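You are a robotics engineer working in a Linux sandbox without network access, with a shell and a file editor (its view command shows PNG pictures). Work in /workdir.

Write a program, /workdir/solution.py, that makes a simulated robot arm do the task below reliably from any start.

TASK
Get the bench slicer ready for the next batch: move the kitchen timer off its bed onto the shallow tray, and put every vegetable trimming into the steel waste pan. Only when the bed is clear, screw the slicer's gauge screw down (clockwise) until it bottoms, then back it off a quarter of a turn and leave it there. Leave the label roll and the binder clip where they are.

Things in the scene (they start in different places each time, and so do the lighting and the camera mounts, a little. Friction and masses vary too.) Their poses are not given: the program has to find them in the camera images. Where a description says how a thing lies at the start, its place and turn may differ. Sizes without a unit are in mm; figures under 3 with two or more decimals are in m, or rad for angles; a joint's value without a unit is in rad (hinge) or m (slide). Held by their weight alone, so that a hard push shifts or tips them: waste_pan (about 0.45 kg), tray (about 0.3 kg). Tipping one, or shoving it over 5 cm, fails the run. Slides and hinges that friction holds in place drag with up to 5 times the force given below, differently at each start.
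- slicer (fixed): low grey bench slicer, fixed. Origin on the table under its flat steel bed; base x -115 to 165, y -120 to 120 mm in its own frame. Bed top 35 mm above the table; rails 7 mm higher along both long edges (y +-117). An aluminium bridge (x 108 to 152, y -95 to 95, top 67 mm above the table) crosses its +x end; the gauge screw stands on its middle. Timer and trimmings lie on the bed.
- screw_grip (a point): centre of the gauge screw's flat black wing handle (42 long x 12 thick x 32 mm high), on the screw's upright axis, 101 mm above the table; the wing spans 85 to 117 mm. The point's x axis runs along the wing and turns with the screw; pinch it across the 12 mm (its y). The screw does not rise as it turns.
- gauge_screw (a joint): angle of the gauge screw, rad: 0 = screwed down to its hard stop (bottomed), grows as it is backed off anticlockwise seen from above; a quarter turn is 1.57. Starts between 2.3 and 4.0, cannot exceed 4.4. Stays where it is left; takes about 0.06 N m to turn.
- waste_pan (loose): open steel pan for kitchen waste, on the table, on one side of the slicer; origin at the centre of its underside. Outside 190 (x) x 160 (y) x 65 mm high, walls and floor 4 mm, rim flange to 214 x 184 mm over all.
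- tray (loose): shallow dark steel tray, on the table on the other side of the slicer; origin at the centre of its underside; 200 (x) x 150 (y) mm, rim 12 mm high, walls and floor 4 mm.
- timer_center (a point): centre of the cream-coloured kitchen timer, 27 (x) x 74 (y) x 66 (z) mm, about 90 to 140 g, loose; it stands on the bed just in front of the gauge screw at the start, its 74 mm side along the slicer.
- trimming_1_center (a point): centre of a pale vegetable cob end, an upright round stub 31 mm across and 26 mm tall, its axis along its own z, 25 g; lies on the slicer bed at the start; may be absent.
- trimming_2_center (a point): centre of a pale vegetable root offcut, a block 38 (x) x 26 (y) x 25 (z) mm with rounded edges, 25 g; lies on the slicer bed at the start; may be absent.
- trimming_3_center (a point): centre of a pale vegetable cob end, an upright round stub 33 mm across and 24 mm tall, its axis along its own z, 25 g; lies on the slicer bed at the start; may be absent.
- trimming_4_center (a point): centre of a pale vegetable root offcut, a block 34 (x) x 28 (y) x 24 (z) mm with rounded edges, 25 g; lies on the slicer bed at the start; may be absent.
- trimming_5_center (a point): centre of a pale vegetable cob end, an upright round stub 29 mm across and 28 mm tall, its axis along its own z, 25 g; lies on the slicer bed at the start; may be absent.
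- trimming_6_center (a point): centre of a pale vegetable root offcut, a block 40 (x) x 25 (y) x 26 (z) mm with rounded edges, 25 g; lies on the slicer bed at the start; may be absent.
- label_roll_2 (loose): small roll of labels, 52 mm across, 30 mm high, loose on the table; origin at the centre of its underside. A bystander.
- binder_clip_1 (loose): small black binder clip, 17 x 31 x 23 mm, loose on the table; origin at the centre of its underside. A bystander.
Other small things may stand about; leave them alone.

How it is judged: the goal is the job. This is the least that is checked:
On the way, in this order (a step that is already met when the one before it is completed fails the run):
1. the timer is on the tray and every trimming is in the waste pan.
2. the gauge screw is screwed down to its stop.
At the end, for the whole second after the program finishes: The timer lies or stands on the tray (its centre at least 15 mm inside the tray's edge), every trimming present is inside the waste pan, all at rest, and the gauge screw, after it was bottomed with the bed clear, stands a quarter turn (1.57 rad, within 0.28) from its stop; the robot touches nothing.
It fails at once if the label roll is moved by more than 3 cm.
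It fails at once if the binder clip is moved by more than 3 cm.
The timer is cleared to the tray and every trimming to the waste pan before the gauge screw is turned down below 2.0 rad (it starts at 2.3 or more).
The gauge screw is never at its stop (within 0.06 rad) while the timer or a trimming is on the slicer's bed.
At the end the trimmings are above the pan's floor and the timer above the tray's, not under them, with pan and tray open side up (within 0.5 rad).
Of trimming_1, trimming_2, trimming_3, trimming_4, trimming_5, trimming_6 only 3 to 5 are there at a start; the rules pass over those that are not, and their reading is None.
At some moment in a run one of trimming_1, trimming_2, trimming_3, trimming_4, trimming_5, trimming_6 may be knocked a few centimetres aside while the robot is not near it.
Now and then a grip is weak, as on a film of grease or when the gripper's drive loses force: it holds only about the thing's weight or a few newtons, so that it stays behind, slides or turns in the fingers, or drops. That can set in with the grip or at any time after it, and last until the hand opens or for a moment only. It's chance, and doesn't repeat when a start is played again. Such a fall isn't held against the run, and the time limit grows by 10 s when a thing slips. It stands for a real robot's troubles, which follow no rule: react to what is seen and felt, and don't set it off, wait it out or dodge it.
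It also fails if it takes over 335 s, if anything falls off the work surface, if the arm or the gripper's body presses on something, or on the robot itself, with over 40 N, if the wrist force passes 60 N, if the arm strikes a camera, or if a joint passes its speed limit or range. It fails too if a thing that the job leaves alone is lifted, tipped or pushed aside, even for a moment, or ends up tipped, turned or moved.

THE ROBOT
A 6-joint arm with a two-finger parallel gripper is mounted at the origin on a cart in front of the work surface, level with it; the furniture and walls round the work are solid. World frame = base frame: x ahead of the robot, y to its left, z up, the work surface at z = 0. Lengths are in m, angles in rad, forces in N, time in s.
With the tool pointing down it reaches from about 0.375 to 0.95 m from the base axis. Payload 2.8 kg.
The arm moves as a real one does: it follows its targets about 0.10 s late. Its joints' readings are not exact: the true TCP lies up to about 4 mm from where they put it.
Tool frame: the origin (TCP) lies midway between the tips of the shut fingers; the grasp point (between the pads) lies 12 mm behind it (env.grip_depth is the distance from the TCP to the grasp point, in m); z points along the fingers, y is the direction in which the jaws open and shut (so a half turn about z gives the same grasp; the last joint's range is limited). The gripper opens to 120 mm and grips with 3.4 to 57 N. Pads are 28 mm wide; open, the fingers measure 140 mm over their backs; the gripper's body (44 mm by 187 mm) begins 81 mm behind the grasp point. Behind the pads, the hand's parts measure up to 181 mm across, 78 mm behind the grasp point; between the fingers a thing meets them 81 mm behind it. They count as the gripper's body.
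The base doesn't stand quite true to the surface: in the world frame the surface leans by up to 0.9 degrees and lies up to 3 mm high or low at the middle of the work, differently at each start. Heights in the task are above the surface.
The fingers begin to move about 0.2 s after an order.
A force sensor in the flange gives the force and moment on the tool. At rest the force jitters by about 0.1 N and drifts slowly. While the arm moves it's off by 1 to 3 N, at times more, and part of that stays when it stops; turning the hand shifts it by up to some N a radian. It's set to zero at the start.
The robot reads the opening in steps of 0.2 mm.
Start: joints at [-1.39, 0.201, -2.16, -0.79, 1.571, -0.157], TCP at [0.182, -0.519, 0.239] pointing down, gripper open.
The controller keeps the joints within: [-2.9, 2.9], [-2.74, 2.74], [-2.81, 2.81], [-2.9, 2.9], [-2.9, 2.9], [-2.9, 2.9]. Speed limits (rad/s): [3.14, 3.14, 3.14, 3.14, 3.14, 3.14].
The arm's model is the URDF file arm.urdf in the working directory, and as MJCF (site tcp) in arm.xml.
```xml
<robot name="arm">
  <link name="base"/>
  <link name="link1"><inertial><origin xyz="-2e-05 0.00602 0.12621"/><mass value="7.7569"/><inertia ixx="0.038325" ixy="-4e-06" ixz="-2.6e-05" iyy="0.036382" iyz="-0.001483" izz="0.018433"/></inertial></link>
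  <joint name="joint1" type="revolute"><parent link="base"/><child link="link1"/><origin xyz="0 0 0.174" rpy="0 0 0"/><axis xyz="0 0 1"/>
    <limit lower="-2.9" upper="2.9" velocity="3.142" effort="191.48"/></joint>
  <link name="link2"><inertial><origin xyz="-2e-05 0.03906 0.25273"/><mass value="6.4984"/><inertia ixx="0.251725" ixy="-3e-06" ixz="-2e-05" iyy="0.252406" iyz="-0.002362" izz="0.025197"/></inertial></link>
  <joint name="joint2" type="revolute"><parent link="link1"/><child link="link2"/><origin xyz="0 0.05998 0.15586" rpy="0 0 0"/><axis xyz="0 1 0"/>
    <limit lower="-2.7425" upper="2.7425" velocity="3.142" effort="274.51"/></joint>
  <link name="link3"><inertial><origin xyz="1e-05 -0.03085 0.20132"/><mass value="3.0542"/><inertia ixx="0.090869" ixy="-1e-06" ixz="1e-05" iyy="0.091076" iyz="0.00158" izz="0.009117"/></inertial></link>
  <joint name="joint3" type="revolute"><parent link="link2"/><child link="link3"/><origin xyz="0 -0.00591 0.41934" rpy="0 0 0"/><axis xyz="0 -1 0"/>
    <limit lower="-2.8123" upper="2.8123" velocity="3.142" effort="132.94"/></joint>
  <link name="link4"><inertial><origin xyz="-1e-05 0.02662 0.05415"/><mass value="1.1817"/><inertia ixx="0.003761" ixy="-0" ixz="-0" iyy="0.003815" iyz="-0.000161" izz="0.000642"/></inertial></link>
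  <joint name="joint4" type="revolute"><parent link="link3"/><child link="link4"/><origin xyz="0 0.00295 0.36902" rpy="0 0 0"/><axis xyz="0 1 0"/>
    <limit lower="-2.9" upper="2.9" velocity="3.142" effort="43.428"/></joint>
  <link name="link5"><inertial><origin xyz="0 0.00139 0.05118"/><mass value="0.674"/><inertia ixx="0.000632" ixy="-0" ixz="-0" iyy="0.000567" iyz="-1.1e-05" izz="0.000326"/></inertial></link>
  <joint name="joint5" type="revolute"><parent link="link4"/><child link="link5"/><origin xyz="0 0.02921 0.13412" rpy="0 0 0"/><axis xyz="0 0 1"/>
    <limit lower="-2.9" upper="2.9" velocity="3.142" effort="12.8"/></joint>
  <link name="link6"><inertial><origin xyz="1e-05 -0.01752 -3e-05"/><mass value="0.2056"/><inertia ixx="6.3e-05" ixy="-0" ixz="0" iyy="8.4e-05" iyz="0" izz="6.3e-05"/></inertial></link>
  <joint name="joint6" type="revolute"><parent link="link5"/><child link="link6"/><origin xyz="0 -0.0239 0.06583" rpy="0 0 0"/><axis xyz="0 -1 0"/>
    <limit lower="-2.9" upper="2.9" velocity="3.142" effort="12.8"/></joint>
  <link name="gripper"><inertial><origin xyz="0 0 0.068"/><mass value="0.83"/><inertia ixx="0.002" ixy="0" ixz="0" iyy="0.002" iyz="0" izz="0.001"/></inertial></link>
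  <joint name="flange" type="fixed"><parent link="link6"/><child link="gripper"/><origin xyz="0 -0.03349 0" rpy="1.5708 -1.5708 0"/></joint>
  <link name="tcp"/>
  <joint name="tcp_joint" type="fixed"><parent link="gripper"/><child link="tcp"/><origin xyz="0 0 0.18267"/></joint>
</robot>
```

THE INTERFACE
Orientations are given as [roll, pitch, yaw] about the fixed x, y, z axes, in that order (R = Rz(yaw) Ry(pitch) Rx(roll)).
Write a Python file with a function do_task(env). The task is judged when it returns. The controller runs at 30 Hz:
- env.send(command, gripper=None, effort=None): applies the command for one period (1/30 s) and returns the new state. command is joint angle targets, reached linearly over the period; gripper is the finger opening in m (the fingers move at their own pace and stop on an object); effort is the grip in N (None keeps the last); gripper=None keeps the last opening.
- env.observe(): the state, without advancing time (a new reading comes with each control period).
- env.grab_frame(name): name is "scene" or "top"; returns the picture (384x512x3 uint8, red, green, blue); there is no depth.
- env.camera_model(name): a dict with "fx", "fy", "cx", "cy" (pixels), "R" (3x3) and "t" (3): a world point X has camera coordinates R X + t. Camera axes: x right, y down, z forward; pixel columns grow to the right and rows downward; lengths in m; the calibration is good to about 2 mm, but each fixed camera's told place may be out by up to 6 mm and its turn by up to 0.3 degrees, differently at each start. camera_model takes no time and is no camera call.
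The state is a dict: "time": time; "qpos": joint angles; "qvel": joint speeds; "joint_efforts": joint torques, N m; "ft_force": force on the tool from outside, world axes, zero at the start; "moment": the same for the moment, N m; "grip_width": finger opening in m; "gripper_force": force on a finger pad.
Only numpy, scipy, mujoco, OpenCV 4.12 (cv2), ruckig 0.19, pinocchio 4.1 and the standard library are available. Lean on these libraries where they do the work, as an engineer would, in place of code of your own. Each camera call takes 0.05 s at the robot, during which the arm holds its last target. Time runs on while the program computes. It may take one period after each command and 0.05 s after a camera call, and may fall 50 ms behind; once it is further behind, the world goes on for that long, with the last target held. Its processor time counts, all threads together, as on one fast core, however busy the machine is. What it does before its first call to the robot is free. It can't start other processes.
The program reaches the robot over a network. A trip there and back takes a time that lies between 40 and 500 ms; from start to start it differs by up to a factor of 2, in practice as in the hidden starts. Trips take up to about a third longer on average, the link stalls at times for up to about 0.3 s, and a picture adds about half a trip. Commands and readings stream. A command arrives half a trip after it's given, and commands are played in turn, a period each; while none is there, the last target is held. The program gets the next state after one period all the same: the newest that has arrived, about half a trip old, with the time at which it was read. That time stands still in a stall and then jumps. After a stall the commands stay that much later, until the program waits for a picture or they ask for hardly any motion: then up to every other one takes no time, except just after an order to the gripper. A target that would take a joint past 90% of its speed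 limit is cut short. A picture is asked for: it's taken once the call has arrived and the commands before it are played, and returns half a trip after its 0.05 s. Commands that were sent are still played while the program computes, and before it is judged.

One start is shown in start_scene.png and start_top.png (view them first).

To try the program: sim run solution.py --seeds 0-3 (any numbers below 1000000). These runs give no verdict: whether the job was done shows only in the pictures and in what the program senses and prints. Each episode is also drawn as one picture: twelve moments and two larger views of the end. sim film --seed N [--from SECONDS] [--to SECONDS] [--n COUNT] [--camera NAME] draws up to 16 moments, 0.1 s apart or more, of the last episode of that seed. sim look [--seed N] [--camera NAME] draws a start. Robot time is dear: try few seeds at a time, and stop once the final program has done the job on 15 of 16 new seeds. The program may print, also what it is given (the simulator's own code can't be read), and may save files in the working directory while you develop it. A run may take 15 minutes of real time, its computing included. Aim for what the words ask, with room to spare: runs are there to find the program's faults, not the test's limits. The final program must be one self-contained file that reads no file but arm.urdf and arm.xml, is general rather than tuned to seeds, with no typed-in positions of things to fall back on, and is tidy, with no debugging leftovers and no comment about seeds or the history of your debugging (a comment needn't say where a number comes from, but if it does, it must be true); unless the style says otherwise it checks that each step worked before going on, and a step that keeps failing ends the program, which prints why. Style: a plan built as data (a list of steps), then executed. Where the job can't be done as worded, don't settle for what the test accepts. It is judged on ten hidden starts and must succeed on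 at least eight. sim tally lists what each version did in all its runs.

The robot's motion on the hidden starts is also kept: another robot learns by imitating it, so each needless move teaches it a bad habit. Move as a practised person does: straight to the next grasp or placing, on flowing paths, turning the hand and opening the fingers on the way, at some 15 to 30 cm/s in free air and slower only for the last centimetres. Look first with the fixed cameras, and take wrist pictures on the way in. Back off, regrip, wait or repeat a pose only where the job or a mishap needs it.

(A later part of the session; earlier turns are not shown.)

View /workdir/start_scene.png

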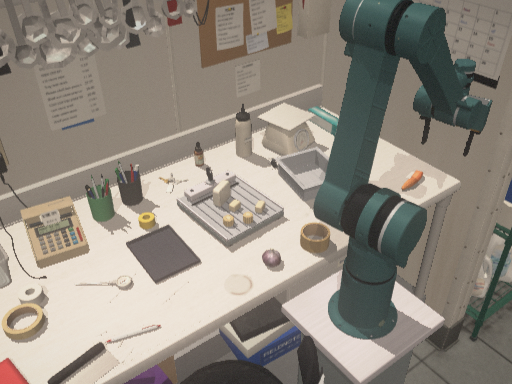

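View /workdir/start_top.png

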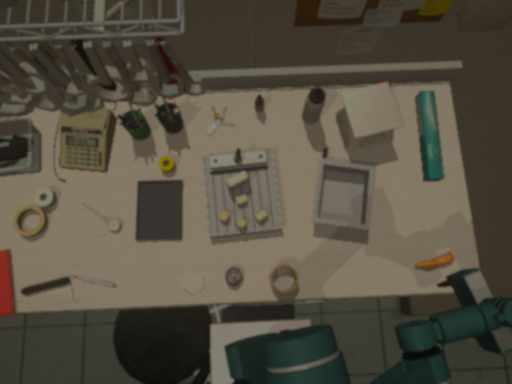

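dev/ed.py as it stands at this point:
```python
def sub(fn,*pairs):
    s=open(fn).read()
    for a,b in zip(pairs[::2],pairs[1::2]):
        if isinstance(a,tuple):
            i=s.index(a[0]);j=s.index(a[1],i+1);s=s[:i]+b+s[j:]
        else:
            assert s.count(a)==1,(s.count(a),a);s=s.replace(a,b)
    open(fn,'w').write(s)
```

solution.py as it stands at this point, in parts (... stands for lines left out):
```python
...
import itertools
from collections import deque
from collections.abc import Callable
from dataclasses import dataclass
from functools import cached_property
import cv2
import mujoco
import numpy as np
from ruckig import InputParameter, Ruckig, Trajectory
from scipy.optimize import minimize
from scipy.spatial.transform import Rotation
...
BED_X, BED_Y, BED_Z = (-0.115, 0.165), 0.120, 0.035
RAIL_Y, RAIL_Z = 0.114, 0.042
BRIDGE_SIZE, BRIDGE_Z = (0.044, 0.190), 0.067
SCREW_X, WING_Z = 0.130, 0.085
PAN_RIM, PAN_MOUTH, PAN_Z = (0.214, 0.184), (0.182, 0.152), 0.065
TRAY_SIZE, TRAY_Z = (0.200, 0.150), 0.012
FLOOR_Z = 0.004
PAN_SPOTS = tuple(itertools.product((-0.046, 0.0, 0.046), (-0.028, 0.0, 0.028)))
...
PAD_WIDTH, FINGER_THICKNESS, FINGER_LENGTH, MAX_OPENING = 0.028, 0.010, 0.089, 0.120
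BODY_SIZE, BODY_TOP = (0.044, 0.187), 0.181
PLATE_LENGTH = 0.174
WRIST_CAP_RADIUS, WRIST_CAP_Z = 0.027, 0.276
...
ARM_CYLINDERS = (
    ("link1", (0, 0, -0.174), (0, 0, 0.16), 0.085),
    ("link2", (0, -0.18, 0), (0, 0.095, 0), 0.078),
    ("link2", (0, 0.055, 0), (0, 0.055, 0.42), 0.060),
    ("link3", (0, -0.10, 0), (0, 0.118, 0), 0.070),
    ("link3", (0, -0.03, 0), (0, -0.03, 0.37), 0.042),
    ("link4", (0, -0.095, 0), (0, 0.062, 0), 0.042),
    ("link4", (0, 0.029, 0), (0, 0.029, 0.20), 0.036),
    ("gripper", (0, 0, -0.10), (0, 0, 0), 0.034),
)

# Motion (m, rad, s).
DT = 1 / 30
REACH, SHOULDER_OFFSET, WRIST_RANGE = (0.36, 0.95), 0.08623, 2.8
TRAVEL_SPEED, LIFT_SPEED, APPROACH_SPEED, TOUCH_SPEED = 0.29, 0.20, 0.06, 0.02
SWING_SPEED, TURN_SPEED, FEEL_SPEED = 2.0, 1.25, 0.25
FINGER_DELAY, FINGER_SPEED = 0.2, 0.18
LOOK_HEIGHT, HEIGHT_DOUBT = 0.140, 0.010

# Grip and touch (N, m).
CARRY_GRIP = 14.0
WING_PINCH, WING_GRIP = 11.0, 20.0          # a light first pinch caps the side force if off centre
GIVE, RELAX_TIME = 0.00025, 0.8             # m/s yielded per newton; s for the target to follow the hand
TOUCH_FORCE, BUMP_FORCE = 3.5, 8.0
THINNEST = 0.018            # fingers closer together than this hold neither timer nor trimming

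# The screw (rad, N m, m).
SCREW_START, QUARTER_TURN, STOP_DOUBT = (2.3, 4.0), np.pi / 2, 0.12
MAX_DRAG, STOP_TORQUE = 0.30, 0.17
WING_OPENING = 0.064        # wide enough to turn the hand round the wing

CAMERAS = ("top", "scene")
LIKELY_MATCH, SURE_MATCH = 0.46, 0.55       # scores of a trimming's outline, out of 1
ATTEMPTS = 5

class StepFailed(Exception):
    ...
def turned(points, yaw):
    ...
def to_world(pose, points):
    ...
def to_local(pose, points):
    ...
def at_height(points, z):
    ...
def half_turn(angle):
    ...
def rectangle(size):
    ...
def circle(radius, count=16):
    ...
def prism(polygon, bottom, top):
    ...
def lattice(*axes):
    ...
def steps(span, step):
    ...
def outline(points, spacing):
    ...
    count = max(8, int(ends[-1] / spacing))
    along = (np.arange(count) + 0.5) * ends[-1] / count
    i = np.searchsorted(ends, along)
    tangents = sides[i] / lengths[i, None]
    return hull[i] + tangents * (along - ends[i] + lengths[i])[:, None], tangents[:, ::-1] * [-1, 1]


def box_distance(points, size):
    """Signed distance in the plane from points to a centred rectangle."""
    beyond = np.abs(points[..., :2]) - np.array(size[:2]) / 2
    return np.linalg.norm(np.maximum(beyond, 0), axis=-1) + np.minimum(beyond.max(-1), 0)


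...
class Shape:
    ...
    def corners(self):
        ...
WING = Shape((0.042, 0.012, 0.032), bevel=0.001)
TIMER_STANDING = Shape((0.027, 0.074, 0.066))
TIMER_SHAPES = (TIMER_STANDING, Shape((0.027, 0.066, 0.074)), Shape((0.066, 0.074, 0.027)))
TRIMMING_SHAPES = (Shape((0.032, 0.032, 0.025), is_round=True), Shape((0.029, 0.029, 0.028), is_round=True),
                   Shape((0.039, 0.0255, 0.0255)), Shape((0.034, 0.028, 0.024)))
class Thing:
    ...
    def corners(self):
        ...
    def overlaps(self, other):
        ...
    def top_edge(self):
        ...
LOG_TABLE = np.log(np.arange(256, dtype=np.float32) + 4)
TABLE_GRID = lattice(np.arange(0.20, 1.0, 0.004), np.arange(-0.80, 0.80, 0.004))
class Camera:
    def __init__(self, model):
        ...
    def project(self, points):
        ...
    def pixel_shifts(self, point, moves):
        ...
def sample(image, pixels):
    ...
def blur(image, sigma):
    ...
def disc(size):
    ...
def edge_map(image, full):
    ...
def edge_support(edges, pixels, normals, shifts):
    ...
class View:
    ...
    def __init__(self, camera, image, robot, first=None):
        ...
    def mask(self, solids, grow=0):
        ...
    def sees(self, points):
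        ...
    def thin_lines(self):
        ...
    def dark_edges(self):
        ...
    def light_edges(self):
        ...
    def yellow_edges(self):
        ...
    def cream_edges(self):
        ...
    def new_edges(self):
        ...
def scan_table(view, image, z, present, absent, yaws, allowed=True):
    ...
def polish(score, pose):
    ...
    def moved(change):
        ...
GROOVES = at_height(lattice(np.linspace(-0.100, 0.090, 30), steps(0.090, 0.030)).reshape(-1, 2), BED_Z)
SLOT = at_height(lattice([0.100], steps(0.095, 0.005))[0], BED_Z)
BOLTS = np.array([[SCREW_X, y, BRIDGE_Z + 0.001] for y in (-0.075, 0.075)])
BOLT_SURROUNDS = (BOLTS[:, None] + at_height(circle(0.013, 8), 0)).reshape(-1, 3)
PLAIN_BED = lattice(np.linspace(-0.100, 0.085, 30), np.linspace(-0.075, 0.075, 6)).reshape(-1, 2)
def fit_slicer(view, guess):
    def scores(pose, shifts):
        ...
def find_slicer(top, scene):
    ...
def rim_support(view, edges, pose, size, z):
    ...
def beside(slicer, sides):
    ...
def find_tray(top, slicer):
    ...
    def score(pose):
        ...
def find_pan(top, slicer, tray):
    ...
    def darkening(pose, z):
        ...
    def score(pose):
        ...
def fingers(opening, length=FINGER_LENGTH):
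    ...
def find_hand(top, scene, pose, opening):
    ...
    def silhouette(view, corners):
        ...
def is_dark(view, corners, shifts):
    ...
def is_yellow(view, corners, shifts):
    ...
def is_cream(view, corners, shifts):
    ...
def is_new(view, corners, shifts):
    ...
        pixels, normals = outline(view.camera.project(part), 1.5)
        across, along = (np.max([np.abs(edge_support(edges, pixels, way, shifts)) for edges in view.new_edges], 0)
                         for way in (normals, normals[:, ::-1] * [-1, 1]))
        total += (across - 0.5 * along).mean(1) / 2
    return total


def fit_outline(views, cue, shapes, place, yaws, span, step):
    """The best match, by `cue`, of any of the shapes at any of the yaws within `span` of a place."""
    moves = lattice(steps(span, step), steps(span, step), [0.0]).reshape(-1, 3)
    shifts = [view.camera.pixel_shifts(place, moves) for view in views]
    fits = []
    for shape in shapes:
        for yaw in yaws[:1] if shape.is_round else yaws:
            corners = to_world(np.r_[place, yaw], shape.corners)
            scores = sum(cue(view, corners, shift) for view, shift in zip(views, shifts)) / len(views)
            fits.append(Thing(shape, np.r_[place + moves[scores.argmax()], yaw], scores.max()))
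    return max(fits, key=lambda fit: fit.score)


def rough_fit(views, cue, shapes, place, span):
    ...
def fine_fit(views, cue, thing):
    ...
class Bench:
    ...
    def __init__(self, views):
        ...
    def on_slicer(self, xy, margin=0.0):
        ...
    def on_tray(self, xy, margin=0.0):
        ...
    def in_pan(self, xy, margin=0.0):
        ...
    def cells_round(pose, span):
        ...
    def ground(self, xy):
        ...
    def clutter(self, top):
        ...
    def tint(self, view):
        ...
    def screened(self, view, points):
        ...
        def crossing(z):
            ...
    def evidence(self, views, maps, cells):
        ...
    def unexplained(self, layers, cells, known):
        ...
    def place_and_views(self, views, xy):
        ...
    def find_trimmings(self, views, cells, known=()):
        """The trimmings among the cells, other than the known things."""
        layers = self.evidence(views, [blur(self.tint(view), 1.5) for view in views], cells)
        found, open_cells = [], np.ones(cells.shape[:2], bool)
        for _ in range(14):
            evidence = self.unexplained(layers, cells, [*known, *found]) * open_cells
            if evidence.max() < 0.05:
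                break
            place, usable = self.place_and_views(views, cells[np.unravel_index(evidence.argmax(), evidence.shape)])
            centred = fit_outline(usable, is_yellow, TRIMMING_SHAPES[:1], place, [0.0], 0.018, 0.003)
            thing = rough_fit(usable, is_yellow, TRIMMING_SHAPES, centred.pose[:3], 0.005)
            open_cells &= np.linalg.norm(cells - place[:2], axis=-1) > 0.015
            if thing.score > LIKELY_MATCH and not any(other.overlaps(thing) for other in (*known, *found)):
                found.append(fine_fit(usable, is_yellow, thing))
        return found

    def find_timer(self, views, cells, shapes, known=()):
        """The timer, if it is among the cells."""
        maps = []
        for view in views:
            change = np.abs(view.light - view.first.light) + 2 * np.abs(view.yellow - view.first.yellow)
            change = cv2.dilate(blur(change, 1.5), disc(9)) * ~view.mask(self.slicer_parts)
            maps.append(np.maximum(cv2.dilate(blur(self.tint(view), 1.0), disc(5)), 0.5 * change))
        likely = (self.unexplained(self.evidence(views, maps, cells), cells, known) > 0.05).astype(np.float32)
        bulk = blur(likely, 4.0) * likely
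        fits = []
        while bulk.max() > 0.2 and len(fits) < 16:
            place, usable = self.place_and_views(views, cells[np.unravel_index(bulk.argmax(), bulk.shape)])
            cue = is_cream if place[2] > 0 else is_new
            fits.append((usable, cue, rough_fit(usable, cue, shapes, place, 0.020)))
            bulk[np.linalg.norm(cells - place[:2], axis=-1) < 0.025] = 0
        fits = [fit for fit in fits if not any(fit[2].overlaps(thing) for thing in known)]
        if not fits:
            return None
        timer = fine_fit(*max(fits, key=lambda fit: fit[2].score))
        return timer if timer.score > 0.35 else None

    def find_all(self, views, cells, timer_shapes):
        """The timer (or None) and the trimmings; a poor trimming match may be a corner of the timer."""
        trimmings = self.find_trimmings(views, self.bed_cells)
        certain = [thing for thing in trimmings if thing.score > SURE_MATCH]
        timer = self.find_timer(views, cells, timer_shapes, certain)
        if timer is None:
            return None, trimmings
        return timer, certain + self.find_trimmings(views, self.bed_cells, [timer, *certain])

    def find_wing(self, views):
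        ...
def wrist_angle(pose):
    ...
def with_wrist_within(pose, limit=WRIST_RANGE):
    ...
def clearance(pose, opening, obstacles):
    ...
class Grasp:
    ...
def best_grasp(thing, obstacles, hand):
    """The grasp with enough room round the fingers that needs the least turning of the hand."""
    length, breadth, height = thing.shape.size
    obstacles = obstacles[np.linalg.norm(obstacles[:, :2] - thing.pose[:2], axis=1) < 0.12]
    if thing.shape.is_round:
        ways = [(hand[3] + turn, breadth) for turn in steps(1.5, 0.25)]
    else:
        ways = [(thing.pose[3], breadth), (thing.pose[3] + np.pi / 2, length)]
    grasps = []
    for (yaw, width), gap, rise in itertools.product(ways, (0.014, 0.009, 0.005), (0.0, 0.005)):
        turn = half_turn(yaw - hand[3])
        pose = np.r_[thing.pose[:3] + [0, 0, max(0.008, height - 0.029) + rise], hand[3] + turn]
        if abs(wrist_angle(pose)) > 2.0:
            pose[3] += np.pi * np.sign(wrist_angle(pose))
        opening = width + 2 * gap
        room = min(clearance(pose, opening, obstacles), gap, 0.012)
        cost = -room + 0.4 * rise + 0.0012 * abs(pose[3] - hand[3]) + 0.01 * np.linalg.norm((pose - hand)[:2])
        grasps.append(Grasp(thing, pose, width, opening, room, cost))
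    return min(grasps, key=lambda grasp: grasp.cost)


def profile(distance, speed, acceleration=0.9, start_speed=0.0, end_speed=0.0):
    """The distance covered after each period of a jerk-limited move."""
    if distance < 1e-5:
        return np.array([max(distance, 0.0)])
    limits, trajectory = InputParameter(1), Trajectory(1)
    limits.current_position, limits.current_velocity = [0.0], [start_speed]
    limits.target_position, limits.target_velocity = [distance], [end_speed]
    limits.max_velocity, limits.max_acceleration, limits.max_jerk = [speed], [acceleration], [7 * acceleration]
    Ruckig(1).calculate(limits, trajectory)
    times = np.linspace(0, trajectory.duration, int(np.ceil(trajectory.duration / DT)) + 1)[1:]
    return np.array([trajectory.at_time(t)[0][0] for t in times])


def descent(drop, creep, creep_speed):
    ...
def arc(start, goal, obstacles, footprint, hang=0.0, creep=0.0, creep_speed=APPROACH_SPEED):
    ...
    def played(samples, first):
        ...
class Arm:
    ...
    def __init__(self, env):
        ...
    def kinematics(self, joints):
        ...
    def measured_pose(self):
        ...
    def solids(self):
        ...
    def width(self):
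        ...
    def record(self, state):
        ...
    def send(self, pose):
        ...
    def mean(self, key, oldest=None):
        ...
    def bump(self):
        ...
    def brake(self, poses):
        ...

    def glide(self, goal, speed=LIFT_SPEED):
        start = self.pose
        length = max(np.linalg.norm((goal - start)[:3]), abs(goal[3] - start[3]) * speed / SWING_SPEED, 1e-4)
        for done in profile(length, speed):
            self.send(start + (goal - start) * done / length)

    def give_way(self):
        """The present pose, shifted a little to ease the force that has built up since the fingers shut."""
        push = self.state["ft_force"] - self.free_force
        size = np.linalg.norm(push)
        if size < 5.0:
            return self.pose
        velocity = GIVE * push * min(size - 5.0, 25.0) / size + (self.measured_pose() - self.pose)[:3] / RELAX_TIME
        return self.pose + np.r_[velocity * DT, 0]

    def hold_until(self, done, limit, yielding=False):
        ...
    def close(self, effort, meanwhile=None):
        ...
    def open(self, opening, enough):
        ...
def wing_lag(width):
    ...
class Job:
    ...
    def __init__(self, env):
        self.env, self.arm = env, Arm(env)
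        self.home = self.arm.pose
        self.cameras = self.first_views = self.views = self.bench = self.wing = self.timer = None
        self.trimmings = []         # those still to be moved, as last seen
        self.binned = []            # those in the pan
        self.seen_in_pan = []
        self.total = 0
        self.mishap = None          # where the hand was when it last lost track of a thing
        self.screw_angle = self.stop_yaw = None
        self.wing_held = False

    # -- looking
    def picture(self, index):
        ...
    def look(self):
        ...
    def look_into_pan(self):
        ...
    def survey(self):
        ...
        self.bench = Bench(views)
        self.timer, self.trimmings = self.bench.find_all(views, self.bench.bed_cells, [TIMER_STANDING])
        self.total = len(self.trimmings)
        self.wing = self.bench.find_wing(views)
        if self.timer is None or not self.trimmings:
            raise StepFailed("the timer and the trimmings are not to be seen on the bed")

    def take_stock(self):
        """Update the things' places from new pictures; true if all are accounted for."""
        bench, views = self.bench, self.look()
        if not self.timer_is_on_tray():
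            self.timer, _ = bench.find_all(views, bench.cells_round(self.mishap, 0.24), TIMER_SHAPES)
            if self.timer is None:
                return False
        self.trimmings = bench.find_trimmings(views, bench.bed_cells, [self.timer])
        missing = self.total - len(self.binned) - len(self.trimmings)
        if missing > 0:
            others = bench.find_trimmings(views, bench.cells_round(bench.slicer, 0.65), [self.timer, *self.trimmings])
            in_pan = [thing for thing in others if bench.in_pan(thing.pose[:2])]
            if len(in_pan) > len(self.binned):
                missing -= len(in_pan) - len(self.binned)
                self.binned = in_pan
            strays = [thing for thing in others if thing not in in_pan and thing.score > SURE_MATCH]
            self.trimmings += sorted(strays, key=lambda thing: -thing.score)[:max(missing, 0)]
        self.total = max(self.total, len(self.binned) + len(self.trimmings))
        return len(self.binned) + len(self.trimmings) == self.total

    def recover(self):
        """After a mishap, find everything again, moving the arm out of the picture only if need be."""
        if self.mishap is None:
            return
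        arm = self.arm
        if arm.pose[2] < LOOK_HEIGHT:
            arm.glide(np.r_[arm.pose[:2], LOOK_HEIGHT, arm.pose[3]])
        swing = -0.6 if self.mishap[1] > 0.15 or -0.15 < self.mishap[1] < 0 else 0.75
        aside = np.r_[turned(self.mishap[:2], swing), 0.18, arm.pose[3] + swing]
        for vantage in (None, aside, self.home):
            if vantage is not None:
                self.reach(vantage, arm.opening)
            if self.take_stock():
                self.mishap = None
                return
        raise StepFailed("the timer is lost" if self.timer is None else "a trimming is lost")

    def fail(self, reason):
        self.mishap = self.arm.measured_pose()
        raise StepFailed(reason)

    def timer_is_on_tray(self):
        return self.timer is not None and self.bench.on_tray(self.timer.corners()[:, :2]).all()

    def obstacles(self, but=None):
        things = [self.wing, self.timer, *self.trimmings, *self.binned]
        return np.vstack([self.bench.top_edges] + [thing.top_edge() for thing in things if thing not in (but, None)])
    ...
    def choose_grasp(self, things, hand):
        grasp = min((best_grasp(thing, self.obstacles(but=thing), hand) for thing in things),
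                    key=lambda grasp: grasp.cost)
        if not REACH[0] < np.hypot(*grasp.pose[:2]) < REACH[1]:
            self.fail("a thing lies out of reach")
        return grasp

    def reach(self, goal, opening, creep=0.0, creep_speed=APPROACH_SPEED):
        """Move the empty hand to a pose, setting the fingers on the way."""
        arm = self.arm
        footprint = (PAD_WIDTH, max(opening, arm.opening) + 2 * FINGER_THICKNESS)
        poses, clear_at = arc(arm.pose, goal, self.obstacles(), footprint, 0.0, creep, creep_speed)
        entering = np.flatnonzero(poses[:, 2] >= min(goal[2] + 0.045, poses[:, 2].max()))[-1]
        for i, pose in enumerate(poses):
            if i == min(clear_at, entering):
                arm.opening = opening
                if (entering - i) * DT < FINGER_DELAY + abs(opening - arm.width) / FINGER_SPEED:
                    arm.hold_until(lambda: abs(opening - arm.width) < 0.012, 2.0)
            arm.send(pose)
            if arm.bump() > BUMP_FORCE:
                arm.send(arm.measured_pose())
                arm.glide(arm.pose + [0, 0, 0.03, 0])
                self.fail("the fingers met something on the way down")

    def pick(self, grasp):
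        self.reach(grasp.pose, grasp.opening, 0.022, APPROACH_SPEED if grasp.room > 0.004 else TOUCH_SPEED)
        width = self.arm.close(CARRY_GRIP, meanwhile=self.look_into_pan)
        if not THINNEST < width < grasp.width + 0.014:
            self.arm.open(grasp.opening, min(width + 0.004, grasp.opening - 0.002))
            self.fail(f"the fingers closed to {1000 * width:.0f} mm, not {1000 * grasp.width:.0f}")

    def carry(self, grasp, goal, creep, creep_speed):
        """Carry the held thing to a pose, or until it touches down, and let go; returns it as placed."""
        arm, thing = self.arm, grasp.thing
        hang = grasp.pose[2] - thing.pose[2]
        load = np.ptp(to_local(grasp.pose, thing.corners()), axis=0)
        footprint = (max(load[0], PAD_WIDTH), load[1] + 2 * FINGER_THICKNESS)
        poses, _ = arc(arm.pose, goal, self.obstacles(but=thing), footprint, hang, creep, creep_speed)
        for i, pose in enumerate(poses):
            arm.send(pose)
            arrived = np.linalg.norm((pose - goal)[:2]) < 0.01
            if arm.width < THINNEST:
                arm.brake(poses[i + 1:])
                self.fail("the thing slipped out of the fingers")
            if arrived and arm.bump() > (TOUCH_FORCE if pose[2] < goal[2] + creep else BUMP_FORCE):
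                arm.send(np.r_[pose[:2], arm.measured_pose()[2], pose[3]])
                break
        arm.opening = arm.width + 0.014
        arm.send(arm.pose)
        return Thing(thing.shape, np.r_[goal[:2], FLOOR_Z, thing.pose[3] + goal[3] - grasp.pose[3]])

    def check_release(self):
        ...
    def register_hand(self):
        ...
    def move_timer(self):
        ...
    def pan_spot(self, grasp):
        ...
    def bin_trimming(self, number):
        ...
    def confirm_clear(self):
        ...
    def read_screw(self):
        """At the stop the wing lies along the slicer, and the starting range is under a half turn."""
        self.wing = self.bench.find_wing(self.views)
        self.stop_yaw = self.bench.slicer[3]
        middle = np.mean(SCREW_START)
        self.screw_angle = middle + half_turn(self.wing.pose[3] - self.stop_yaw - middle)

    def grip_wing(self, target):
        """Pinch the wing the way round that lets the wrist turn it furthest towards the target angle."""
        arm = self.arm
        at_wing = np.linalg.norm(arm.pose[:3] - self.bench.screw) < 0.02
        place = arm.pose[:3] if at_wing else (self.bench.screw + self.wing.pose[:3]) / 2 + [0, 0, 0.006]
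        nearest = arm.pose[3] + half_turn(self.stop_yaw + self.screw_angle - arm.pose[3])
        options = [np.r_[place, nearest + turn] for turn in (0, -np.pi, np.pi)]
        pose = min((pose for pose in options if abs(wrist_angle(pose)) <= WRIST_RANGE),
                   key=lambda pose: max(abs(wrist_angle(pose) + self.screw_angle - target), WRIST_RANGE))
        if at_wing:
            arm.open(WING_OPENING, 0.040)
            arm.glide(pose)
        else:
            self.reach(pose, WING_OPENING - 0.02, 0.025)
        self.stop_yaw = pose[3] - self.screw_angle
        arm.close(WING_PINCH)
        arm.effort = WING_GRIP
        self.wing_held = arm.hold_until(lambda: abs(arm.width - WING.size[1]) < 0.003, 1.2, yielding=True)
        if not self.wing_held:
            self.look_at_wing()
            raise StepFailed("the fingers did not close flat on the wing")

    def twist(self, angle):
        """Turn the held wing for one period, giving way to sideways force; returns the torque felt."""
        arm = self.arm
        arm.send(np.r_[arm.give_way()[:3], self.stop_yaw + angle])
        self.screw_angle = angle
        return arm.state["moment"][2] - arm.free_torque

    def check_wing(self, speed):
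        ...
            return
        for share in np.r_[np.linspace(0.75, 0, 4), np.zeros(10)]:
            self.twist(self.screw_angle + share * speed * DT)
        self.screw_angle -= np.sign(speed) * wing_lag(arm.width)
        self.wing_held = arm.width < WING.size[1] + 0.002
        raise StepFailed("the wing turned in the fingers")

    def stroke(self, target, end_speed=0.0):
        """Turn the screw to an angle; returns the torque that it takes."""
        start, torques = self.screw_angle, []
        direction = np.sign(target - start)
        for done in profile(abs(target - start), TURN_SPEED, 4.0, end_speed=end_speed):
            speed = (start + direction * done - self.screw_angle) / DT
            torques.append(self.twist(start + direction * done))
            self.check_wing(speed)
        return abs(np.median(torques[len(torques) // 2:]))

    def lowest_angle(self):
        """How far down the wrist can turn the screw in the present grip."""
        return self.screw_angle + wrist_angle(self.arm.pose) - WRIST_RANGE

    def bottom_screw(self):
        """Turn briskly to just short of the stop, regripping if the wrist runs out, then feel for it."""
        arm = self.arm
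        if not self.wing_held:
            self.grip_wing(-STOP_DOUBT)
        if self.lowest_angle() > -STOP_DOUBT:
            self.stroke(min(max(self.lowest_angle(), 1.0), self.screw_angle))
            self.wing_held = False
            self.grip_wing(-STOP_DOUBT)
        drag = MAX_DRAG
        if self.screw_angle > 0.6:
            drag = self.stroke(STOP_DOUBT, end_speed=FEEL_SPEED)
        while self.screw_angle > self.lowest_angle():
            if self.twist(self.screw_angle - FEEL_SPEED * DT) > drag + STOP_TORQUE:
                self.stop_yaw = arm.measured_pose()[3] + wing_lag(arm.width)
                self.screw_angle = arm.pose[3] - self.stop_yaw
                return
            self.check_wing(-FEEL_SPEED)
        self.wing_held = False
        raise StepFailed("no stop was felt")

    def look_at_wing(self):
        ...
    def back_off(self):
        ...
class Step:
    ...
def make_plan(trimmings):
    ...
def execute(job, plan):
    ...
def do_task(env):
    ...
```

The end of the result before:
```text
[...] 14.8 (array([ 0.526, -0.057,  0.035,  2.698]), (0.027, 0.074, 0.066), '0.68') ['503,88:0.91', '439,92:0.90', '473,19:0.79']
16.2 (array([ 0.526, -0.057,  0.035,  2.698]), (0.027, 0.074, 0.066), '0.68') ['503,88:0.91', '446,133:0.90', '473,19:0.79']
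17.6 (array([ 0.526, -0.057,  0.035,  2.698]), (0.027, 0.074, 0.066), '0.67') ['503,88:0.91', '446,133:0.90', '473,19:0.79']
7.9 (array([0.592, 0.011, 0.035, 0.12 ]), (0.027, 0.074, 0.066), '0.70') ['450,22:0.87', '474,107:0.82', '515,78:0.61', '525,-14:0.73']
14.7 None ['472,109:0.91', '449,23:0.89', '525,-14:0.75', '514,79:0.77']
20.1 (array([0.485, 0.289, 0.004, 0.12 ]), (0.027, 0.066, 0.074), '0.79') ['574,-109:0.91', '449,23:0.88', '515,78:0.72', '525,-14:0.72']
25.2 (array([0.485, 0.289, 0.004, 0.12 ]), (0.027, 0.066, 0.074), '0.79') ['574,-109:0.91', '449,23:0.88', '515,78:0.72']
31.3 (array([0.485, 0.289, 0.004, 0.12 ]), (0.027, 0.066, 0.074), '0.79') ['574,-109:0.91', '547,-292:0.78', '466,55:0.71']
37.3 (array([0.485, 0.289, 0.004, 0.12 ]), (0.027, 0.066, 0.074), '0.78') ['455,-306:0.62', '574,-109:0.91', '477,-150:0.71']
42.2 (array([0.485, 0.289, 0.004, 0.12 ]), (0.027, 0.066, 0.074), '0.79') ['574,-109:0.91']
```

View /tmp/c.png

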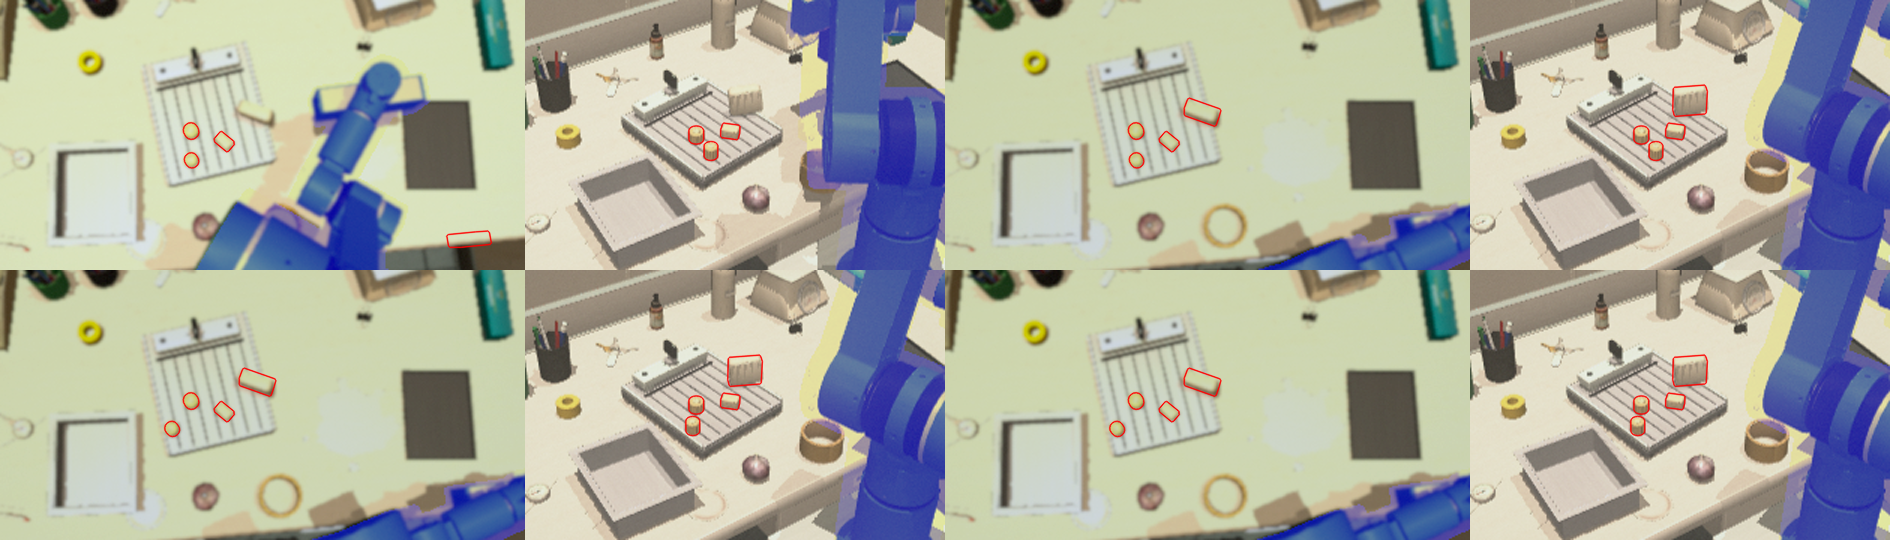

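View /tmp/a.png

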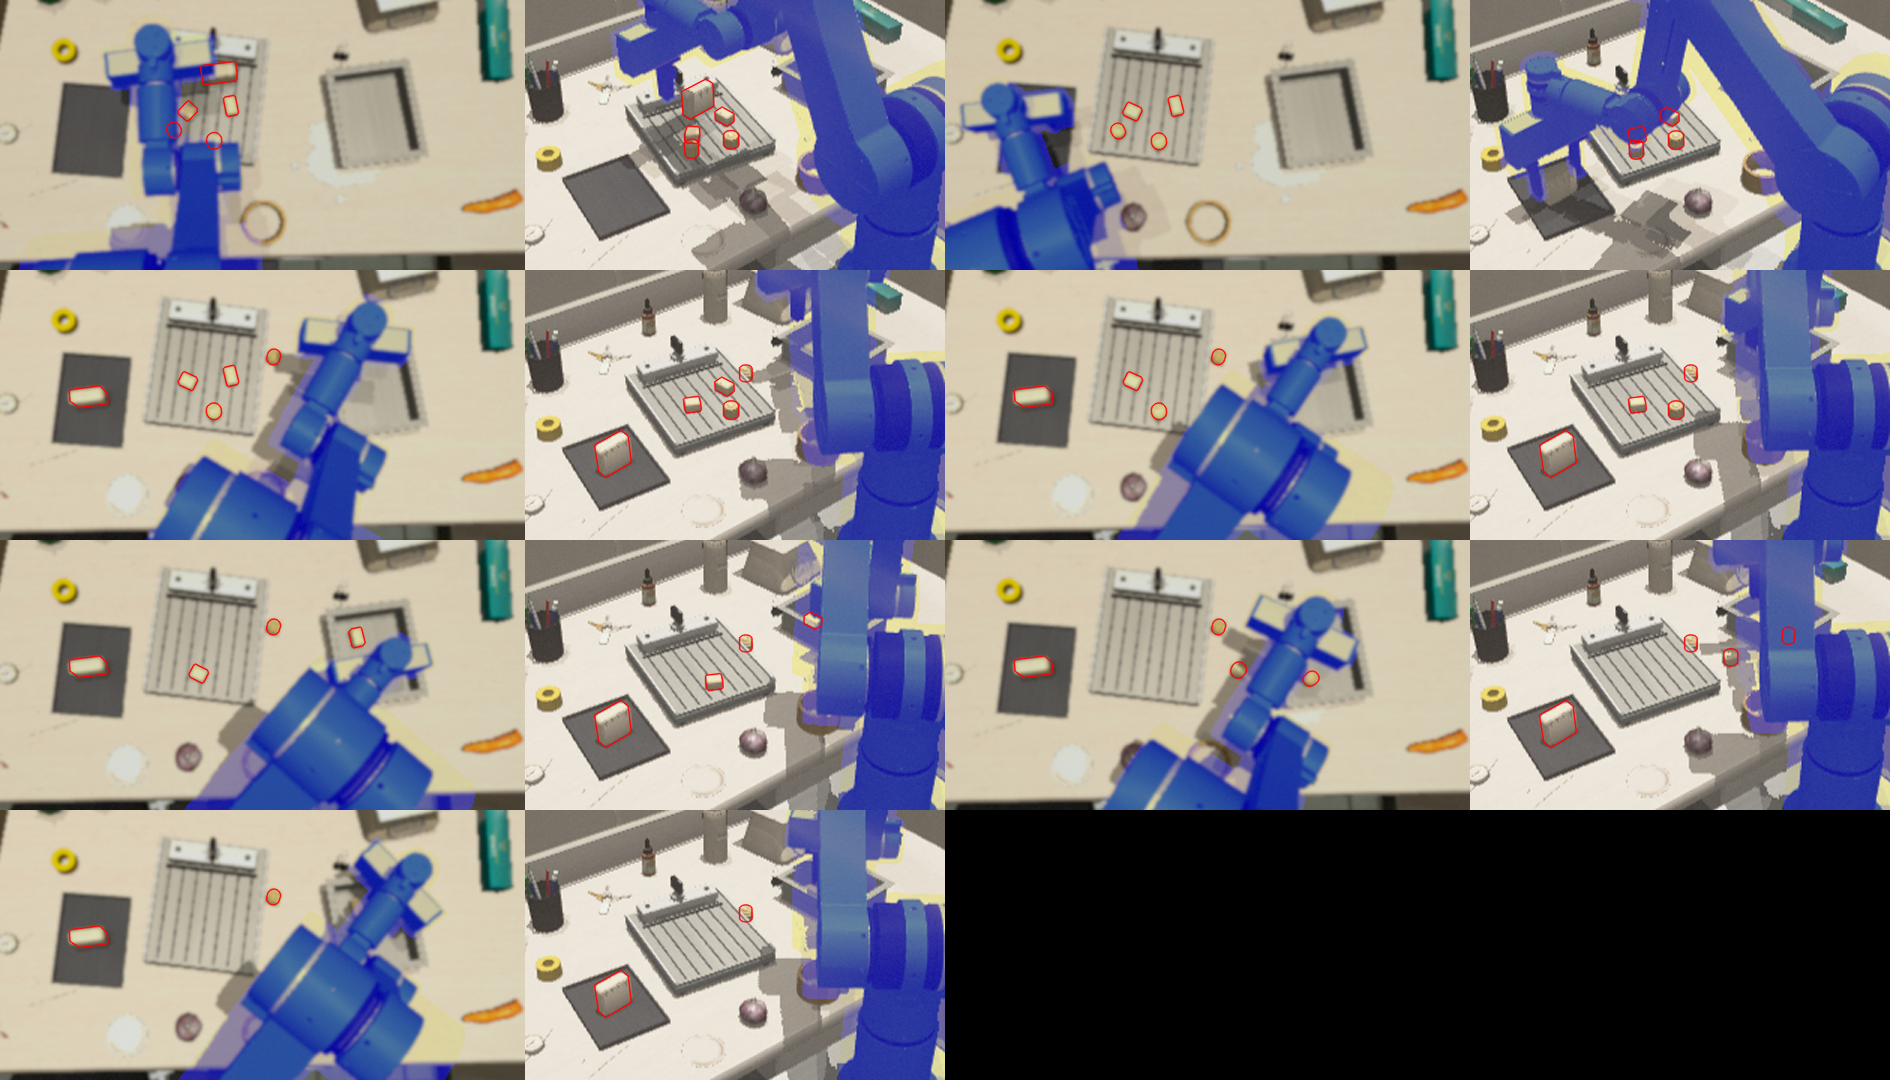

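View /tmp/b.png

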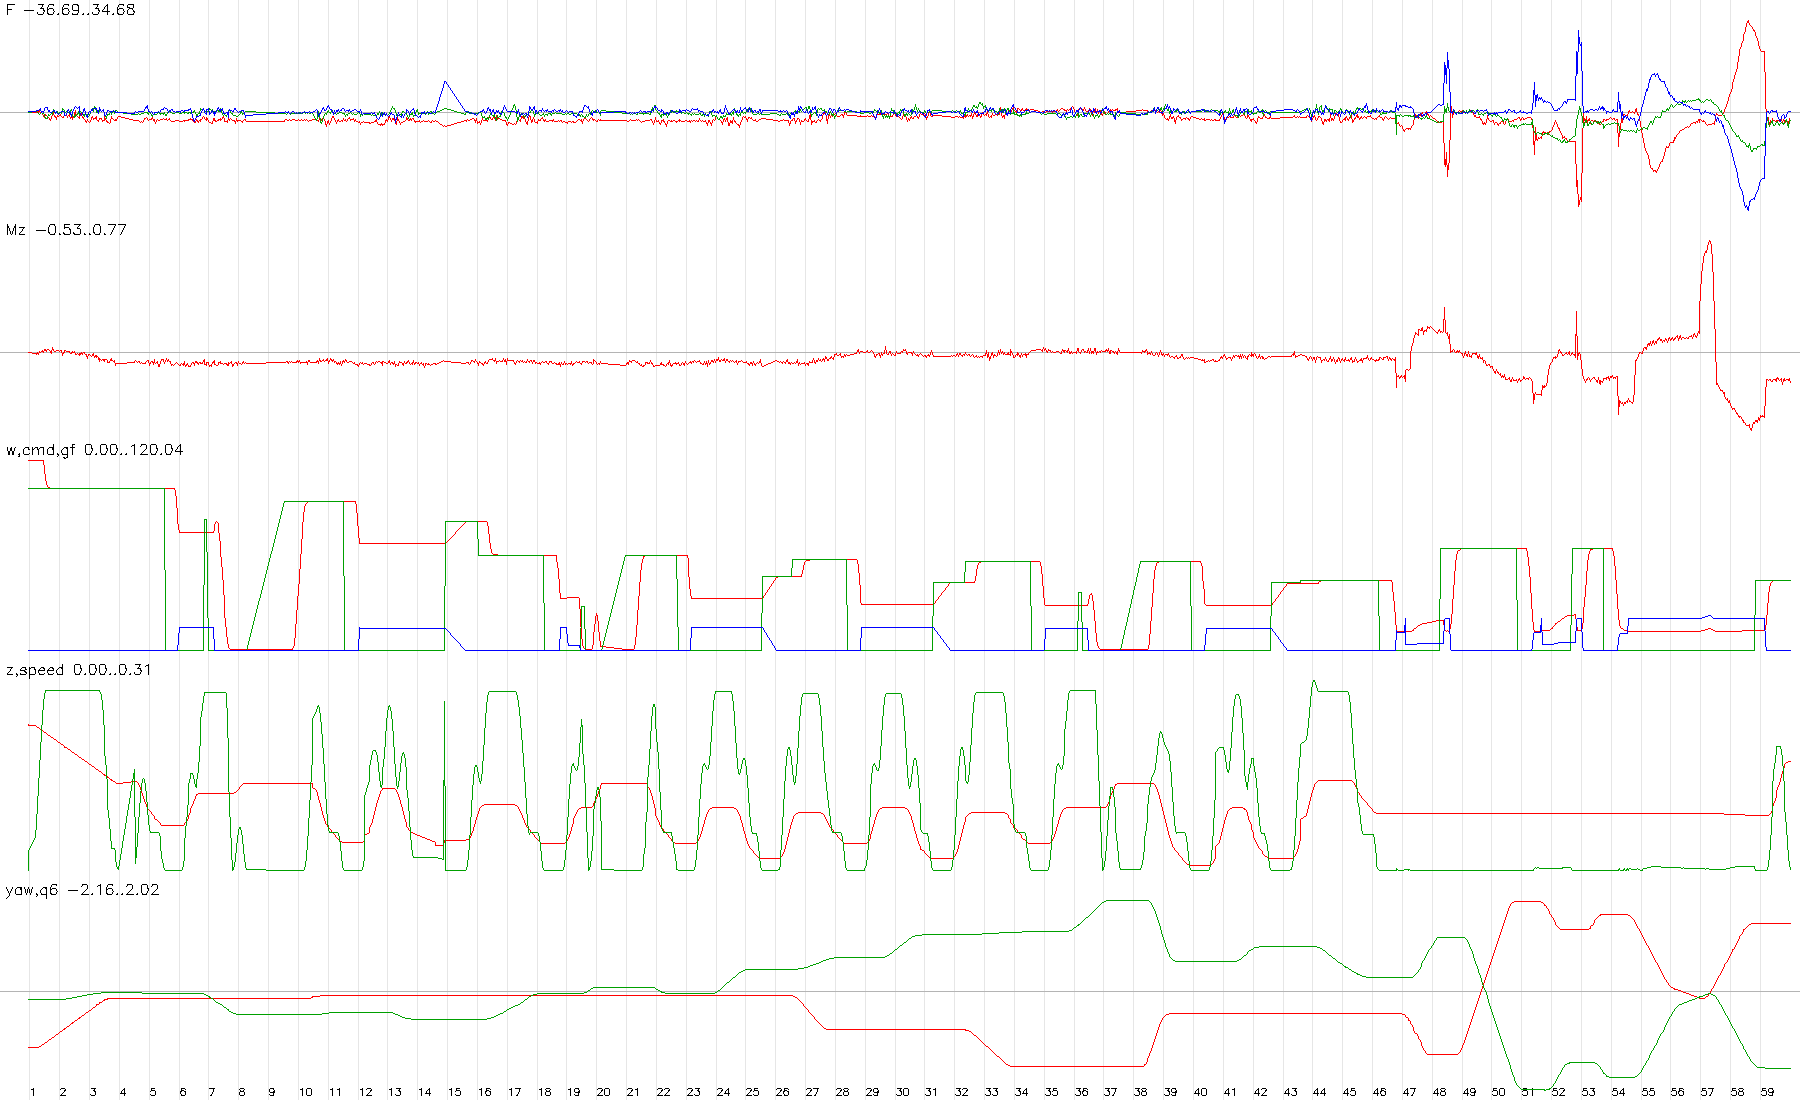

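```bash
cd /workdir/dev; mkdir -p keep; cp data/{0a870d,81d553,53dba2}.pkl keep/; python3 - <<'E'
from ed import sub
sub('../solution.py',("    def find_timer","    def find_all"),'''    def find_timer(self, views, cells, shapes, known=()):
        """The timer, if it is among the cells, which are tried from their middle outwards."""
        maps = []
        for view in views:
            change = np.abs(view.light - view.first.light) + 2 * np.abs(view.yellow - view.first.yellow)
            change = cv2.dilate(blur(change, 1.5), disc(9)) * ~view.mask(self.slicer_parts)
            maps.append(np.maximum(cv2.dilate(blur(self.tint(view), 1.0), disc(5)), 0.5 * change))
        likely = self.unexplained(self.evidence(views, maps, cells), cells, known) > 0.05
        places = cells[likely & (blur(likely.astype(np.float32), 3.0) > 0.3)]
        fits = []
        for _ in range(24):
            if not len(places):
                break
            place, usable = self.place_and_views(views, places[distances(places, cells.mean((0, 1))).argmin()])
            places = places[distances(places, place) > 0.024]
            cue = is_cream if self.on_slicer(place[:2]) else is_new
            fit = rough_fit(usable, cue, shapes, place, 0.020)
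            supported = abs(self.ground(fit.pose[:2]) - place[2]) < 0.01
            if supported and not is_shadow(views[0], fit) and not any(fit.overlaps(thing) for thing in known):
                fits.append((usable, cue, fit))
        fits.sort(key=lambda fit: fit[2].score)
        timer = max((fine_fit(*fit) for fit in fits[-2:]), key=lambda fit: fit.score, default=None)
        return timer if timer and timer.score > 0.35 else None

''',"def fit_outline(",'''def is_shadow(top, thing):
    """Whether the top of a supposed pale thing is darker than the bench was there."""
    face = to_world(thing.pose, at_height(circle(0.008, 8), thing.shape.size[2]))
    pixels = top.camera.project(face)[None]
    return top.sees(face).all() and np.median(sample(top.light, pixels) - sample(top.first.light, pixels)) < -0.15


def fit_outline(''',"def box_distance(",'''def distances(points, place):
    return np.linalg.norm(points[..., :2] - place[:2], axis=-1)


def box_distance(''',"np.linalg.norm(cells - place[:2], axis=-1) > 0.015","distances(cells, place) > 0.015",
"np.linalg.norm(obstacles[:, :2] - thing.pose[:2], axis=1)","distances(obstacles, thing.pose)",
("    grasps = []\n","def profile"),'''    grasps = []
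    for slide, rise, gap in itertools.product((0.0, -0.006, 0.006), (0.0, 0.005), (0.014, 0.009, 0.005)):
        for yaw, width in ways:
            pose = np.r_[thing.pose[:3] + turned([slide, 0, max(0.008, height - 0.029) + rise], yaw),
                         hand[3] + half_turn(yaw - hand[3])]
            if abs(wrist_angle(pose)) > 2.0:
                pose[3] += np.pi * np.sign(wrist_angle(pose))
            room = min(clearance(pose, width + 2 * gap, obstacles), gap, AMPLE_ROOM)
            travel = 0.0012 * abs(pose[3] - hand[3]) + 0.01 * distances(pose, hand)
            cost = travel - room + 0.4 * rise + 0.7 * abs(slide)
            grasps.append(Grasp(thing, pose, width, width + 2 * gap, room, cost))
        best = min(grasps, key=lambda grasp: grasp.cost)
        if best.room == AMPLE_ROOM:
            break
    return best


''',"LOOK_HEIGHT, HEIGHT_DOUBT = 0.140, 0.010","LOOK_HEIGHT, HEIGHT_DOUBT, AMPLE_ROOM = 0.140, 0.010, 0.012",
("    def take_stock","        self.trimmings = bench.find_trimmings(views, bench.bed"),'''    def take_stock(self, last_resort=False):
        """Update the things' places from new pictures; true if all are accounted for."""
        bench, views = self.bench, self.look()
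        if not self.timer_is_on_tray():
            cells = bench.cells_round(self.mishap, 0.40 if last_resort else 0.13)
            timer, _ = bench.find_all(views, cells, TIMER_SHAPES)
            if timer is None or timer.score < SURE_MATCH and not last_resort:
                return False
            self.timer = timer
''',
("        swing = -0.6","    def timer_is_on_tray"),'''        radial = self.mishap[:2] * min(1.0, 0.55 / np.hypot(*self.mishap[:2]))
        aside = min((turned(radial, swing) for swing in (-0.6, 0.75)), key=lambda xy: distances(xy, arm.pose))
        for vantage in (None, with_wrist_within(np.r_[aside, 0.18, arm.pose[3]]), self.home):
            if vantage is not None:
                self.reach(vantage, arm.opening)
            if self.take_stock(last_resort=vantage is self.home):
                self.mishap = None
                return
        raise StepFailed("a thing is not to be seen anywhere")

    def fail(self, reason, place):
        self.mishap = place
        raise StepFailed(reason)

''','self.fail("a thing lies out of reach")','self.fail("a thing lies out of reach", grasp.pose)','on the way down")','on the way down", goal)','{1000 * grasp.width:.0f}")','{1000 * grasp.width:.0f}", grasp.pose)',
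"        self.reach(grasp.pose, grasp.opening, 0.022, APPROACH_SPEED if grasp.room > 0.004 else TOUCH_SPEED)",
"        creep = (0.022, APPROACH_SPEED) if grasp.room > 0.003 else (0.05, TOUCH_SPEED)\n        self.reach(grasp.pose, grasp.opening, *creep)",
("        for i, pose in enumerate(poses):\n            arm.send(pose)\n            arrived","                arm.send(np.r_[pose[:2]"),'''        held_width, last_held = arm.width, grasp.pose
        for i, pose in enumerate(poses):
            arm.send(pose)
            if arm.width > held_width - 0.004:
                last_held = arm.measured_pose()
            if arm.width < THINNEST:
                arm.brake(poses[i + 1:])
                self.fail("the thing slipped out of the fingers", last_held)
            if distances(pose, goal) < 0.01 and arm.bump() > (TOUCH_FORCE if pose[2] < goal[2] + creep else BUMP_FORCE):
''',
"where the hand was when it last lost track of a thing","where a thing was lost track of, until it is found again",
# screw
"WING_PINCH, WING_GRIP = 11.0, 20.0          # a light first pinch caps the side force if off centre","WING_PINCH, TURN_GRIP, FEEL_GRIP = 11.0, 17.0, 20.0      # light grips cap the side force if off centre",
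"        arm.effort = WING_GRIP\n","        arm.effort = TURN_GRIP\n",
"        self.wing_held = False\n\n    # -- looking","        self.wing_held, self.drag = False, MAX_DRAG\n        self.turn_poses = []        # measured poses of the hand with the wing flat between the pads\n\n    # -- looking",
"    def grip_wing(",'''    def screw_axis(self):
        """Where the screw stands: as seen, corrected by the planes between the pads while turning it."""
        seen = (self.bench.screw[:2] + self.wing.pose[:2]) / 2
        poses = np.reshape(self.turn_poses, (-1, 4))
        normals = np.c_[-np.sin(poses[:, 3]), np.cos(poses[:, 3])]
        misses = np.sum(normals * (poses[:, :2] - seen), 1)
        return seen + np.linalg.solve(normals.T @ normals + 0.3 * np.eye(2), normals.T @ misses)

    def grip_wing(''',("        place = arm.pose[:3] if","        nearest ="),"        place = np.r_[self.screw_axis(), WING_Z + 0.006]\n",
"        self.screw_angle = angle\n","        self.screw_angle = angle\n        if arm.width < WING.size[1] + 0.001:\n            self.turn_poses.append(arm.measured_pose())\n",
("    def stroke","    def lowest_angle"),'''    def stroke(self, target, end_speed=0.0):
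        """Turn the screw to an angle, more slowly while the hand is giving way, and note its drag."""
        arm, start = self.arm, self.screw_angle
        done = np.r_[0, profile(abs(target - start), TURN_SPEED, 4.0, end_speed=end_speed)]
        arm.effort, tick, pace, torques = TURN_GRIP, 0.0, 1.0, []
        while tick < len(done) - 1:
            pace += 0.3 * (np.interp(np.linalg.norm(arm.push()), (12.0, 30.0), (1.0, 0.25)) - pace)
            tick += pace
            angle = start + np.sign(target - start) * np.interp(tick, np.arange(len(done)), done)
            speed = (angle - self.screw_angle) / DT
            torques.append(self.twist(angle))
            self.check_wing(speed)
        if target < start - 0.45:
            self.drag = np.median(torques[-8:])

''',("        drag = MAX_DRAG\n        if","                self.stop_yaw = arm.meas"),'''        if self.screw_angle > STOP_DOUBT + 0.1:
            self.stroke(STOP_DOUBT, end_speed=FEEL_SPEED)
        arm.effort = FEEL_GRIP
        while self.screw_angle > self.lowest_angle():
            if self.twist(self.screw_angle - FEEL_SPEED * DT) > self.drag + STOP_TORQUE:
''',"    def give_way(self):",'''    def push(self):
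        """The force on the hand that has built up since the fingers shut."""
        return self.state["ft_force"] - self.free_force

    def give_way(self):''','''to ease the force that has built up since the fingers shut."""
        push = self.state["ft_force"] - self.free_force''','''to ease the push on the hand."""
        push = self.push()''',"2.0, 1.25, 0.25","2.0, 1.4, 0.25","0.30, 0.17","0.30, 0.20")
E
cd ..; (cat solution.py dev/wrap.txt dev/hook.txt; echo "DROPS=[('T',.09),(1,.2)];WEAK=(2,)") > dev/inj.py; sim run dev/inj.py --seeds 6,8,10,11 | grep -v drawn
```

```text
seed 6: ran (68.92 s, 4.11 s of it while the program computed)
  peaks (forces smoothed over 0.04 s; joint_speed as a share of its limit): {'wrist_N': 36.06, 'joint_speed': 0.63}
  printed:
    4.5 n 3 offset [4.  1.8 3.3]
    move the timer to the tray: the thing slipped out of the fingers
    put trimming 2 in the waste pan: the thing slipped out of the fingers
    put trimming 2 in the waste pan: the thing slipped out of the fingers
    put trimming 2 in the waste pan: the thing slipped out of the fingers
    6.1 w74/74 r12 p0/0 16.0 w79/74 r12 p0/0 dz9; 22.0 w28/28 r12 p0/0 dz-0; 28.1 w29/29 r12 p1/1 32.3 w29/29 r12 p1/1 37.7 w29/29 r9 p0/1 41.7 w29/29 r12 p0/1 dz0; 46.9 w33/32 r12 p1/2 dz0;
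    50.0 screw 2.75 screw the gauge down to its stop: the wing turned in the fingers
    64.1 stop -0.010 give [-1.3 -0.2]
    Done: timer on the tray, 3 trimmings in the pan, screw at 1.72 rad.
    ID 81d553
seed 8: ran (66.4 s, 5.97 s of it while the program computed)
  peaks (forces smoothed over 0.04 s; joint_speed as a share of its limit): {'wrist_N': 18.08, 'joint_speed': 0.63}
  printed:
    5.1 n 3 offset [ 3.5 -1.5  3.5]
    move the timer to the tray: the thing slipped out of the fingers
    put trimming 1 in the waste pan: the thing slipped out of the fingers
    put trimming 2 in the waste pan: the thing slipped out of the fingers
    6.7 w74/74 r12 p0/0 20.9 w74/74 r12 p0/0 dz15; 28.3 w38/39 r12 p0/0 32.7 w33/32 r12 p0/0 dz-0; 38.1 w38/39 r12 p1/1 44.4 w29/29 r12 p1/2 dz0;
    47.1 screw 3.00 screw the gauge down to its stop: the wing turned in the fingers
    61.4 stop -0.008 give [ 0.4 -0.1]
    Done: timer on the tray, 3 trimmings in the pan, screw at 1.66 rad.
    ID 0a870d
seed 10: ran (76.32 s, 5.42 s of it while the program computed)
  peaks (forces smoothed over 0.04 s; joint_speed as a share of its limit): {'wrist_N': 23.81, 'joint_speed': 0.63}
  printed:
    4.5 n 4 offset [1.5 2.5 0.8]
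    move the timer to the tray: the thing slipped out of the fingers
    put trimming 2 in the waste pan: the thing slipped out of the fingers
    put trimming 4 in the waste pan: the fingers met something on the way down
    6.2 w74/74 r12 p0/0 16.0 w66/66 r12 p0/0 dz12; 21.8 w26/26 r12 p0/0 dz-0; 27.7 w25/26 r12 p1/1 33.6 w34/34 r12 p1/1 dz-0; 39.9 w29/32 r12 p2/2 dz0; 54.7 w25/26 r2 p2/3 dz0;
    57.2 screw 2.87 screw the gauge down to its stop: the wing turned in the fingers
    71.7 stop -0.007 give [ 1.1 -2.2]
    Done: timer on the tray, 4 trimmings in the pan, screw at 1.71 rad.
    ID 807a55
seed 11: ran (60.42 s, 4.39 s of it while the program computed)
  peaks (forces smoothed over 0.04 s; joint_speed as a share of its limit): {'wrist_N': 21.53, 'joint_speed': 0.63}
  printed:
    4.7 n 5 offset [-7.8  3.3  4.5]
    move the timer to the tray: the thing slipped out of the fingers
    put trimming 2 in the waste pan: the thing slipped out of the fingers
    6.3 w27/27 r12 p0/0 16.4 w29/29 r12 p0/0 dz-0; 22.0 w31/29 r12 p0/1 27.9 w33/32 r12 p2/2 dz-0; 33.1 w42/32 r12 p2/3 dz0; 38.8 w25/26 r12 p2/4 dz-0;
    41.6 screw 2.77 screw the gauge down to its stop: the wing turned in the fingers
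    55.3 stop -0.007 give [1.9 0.3]
    Done: timer on the tray, 5 trimmings in the pan, screw at 1.73 rad.
    ID 17de30
4 run
```

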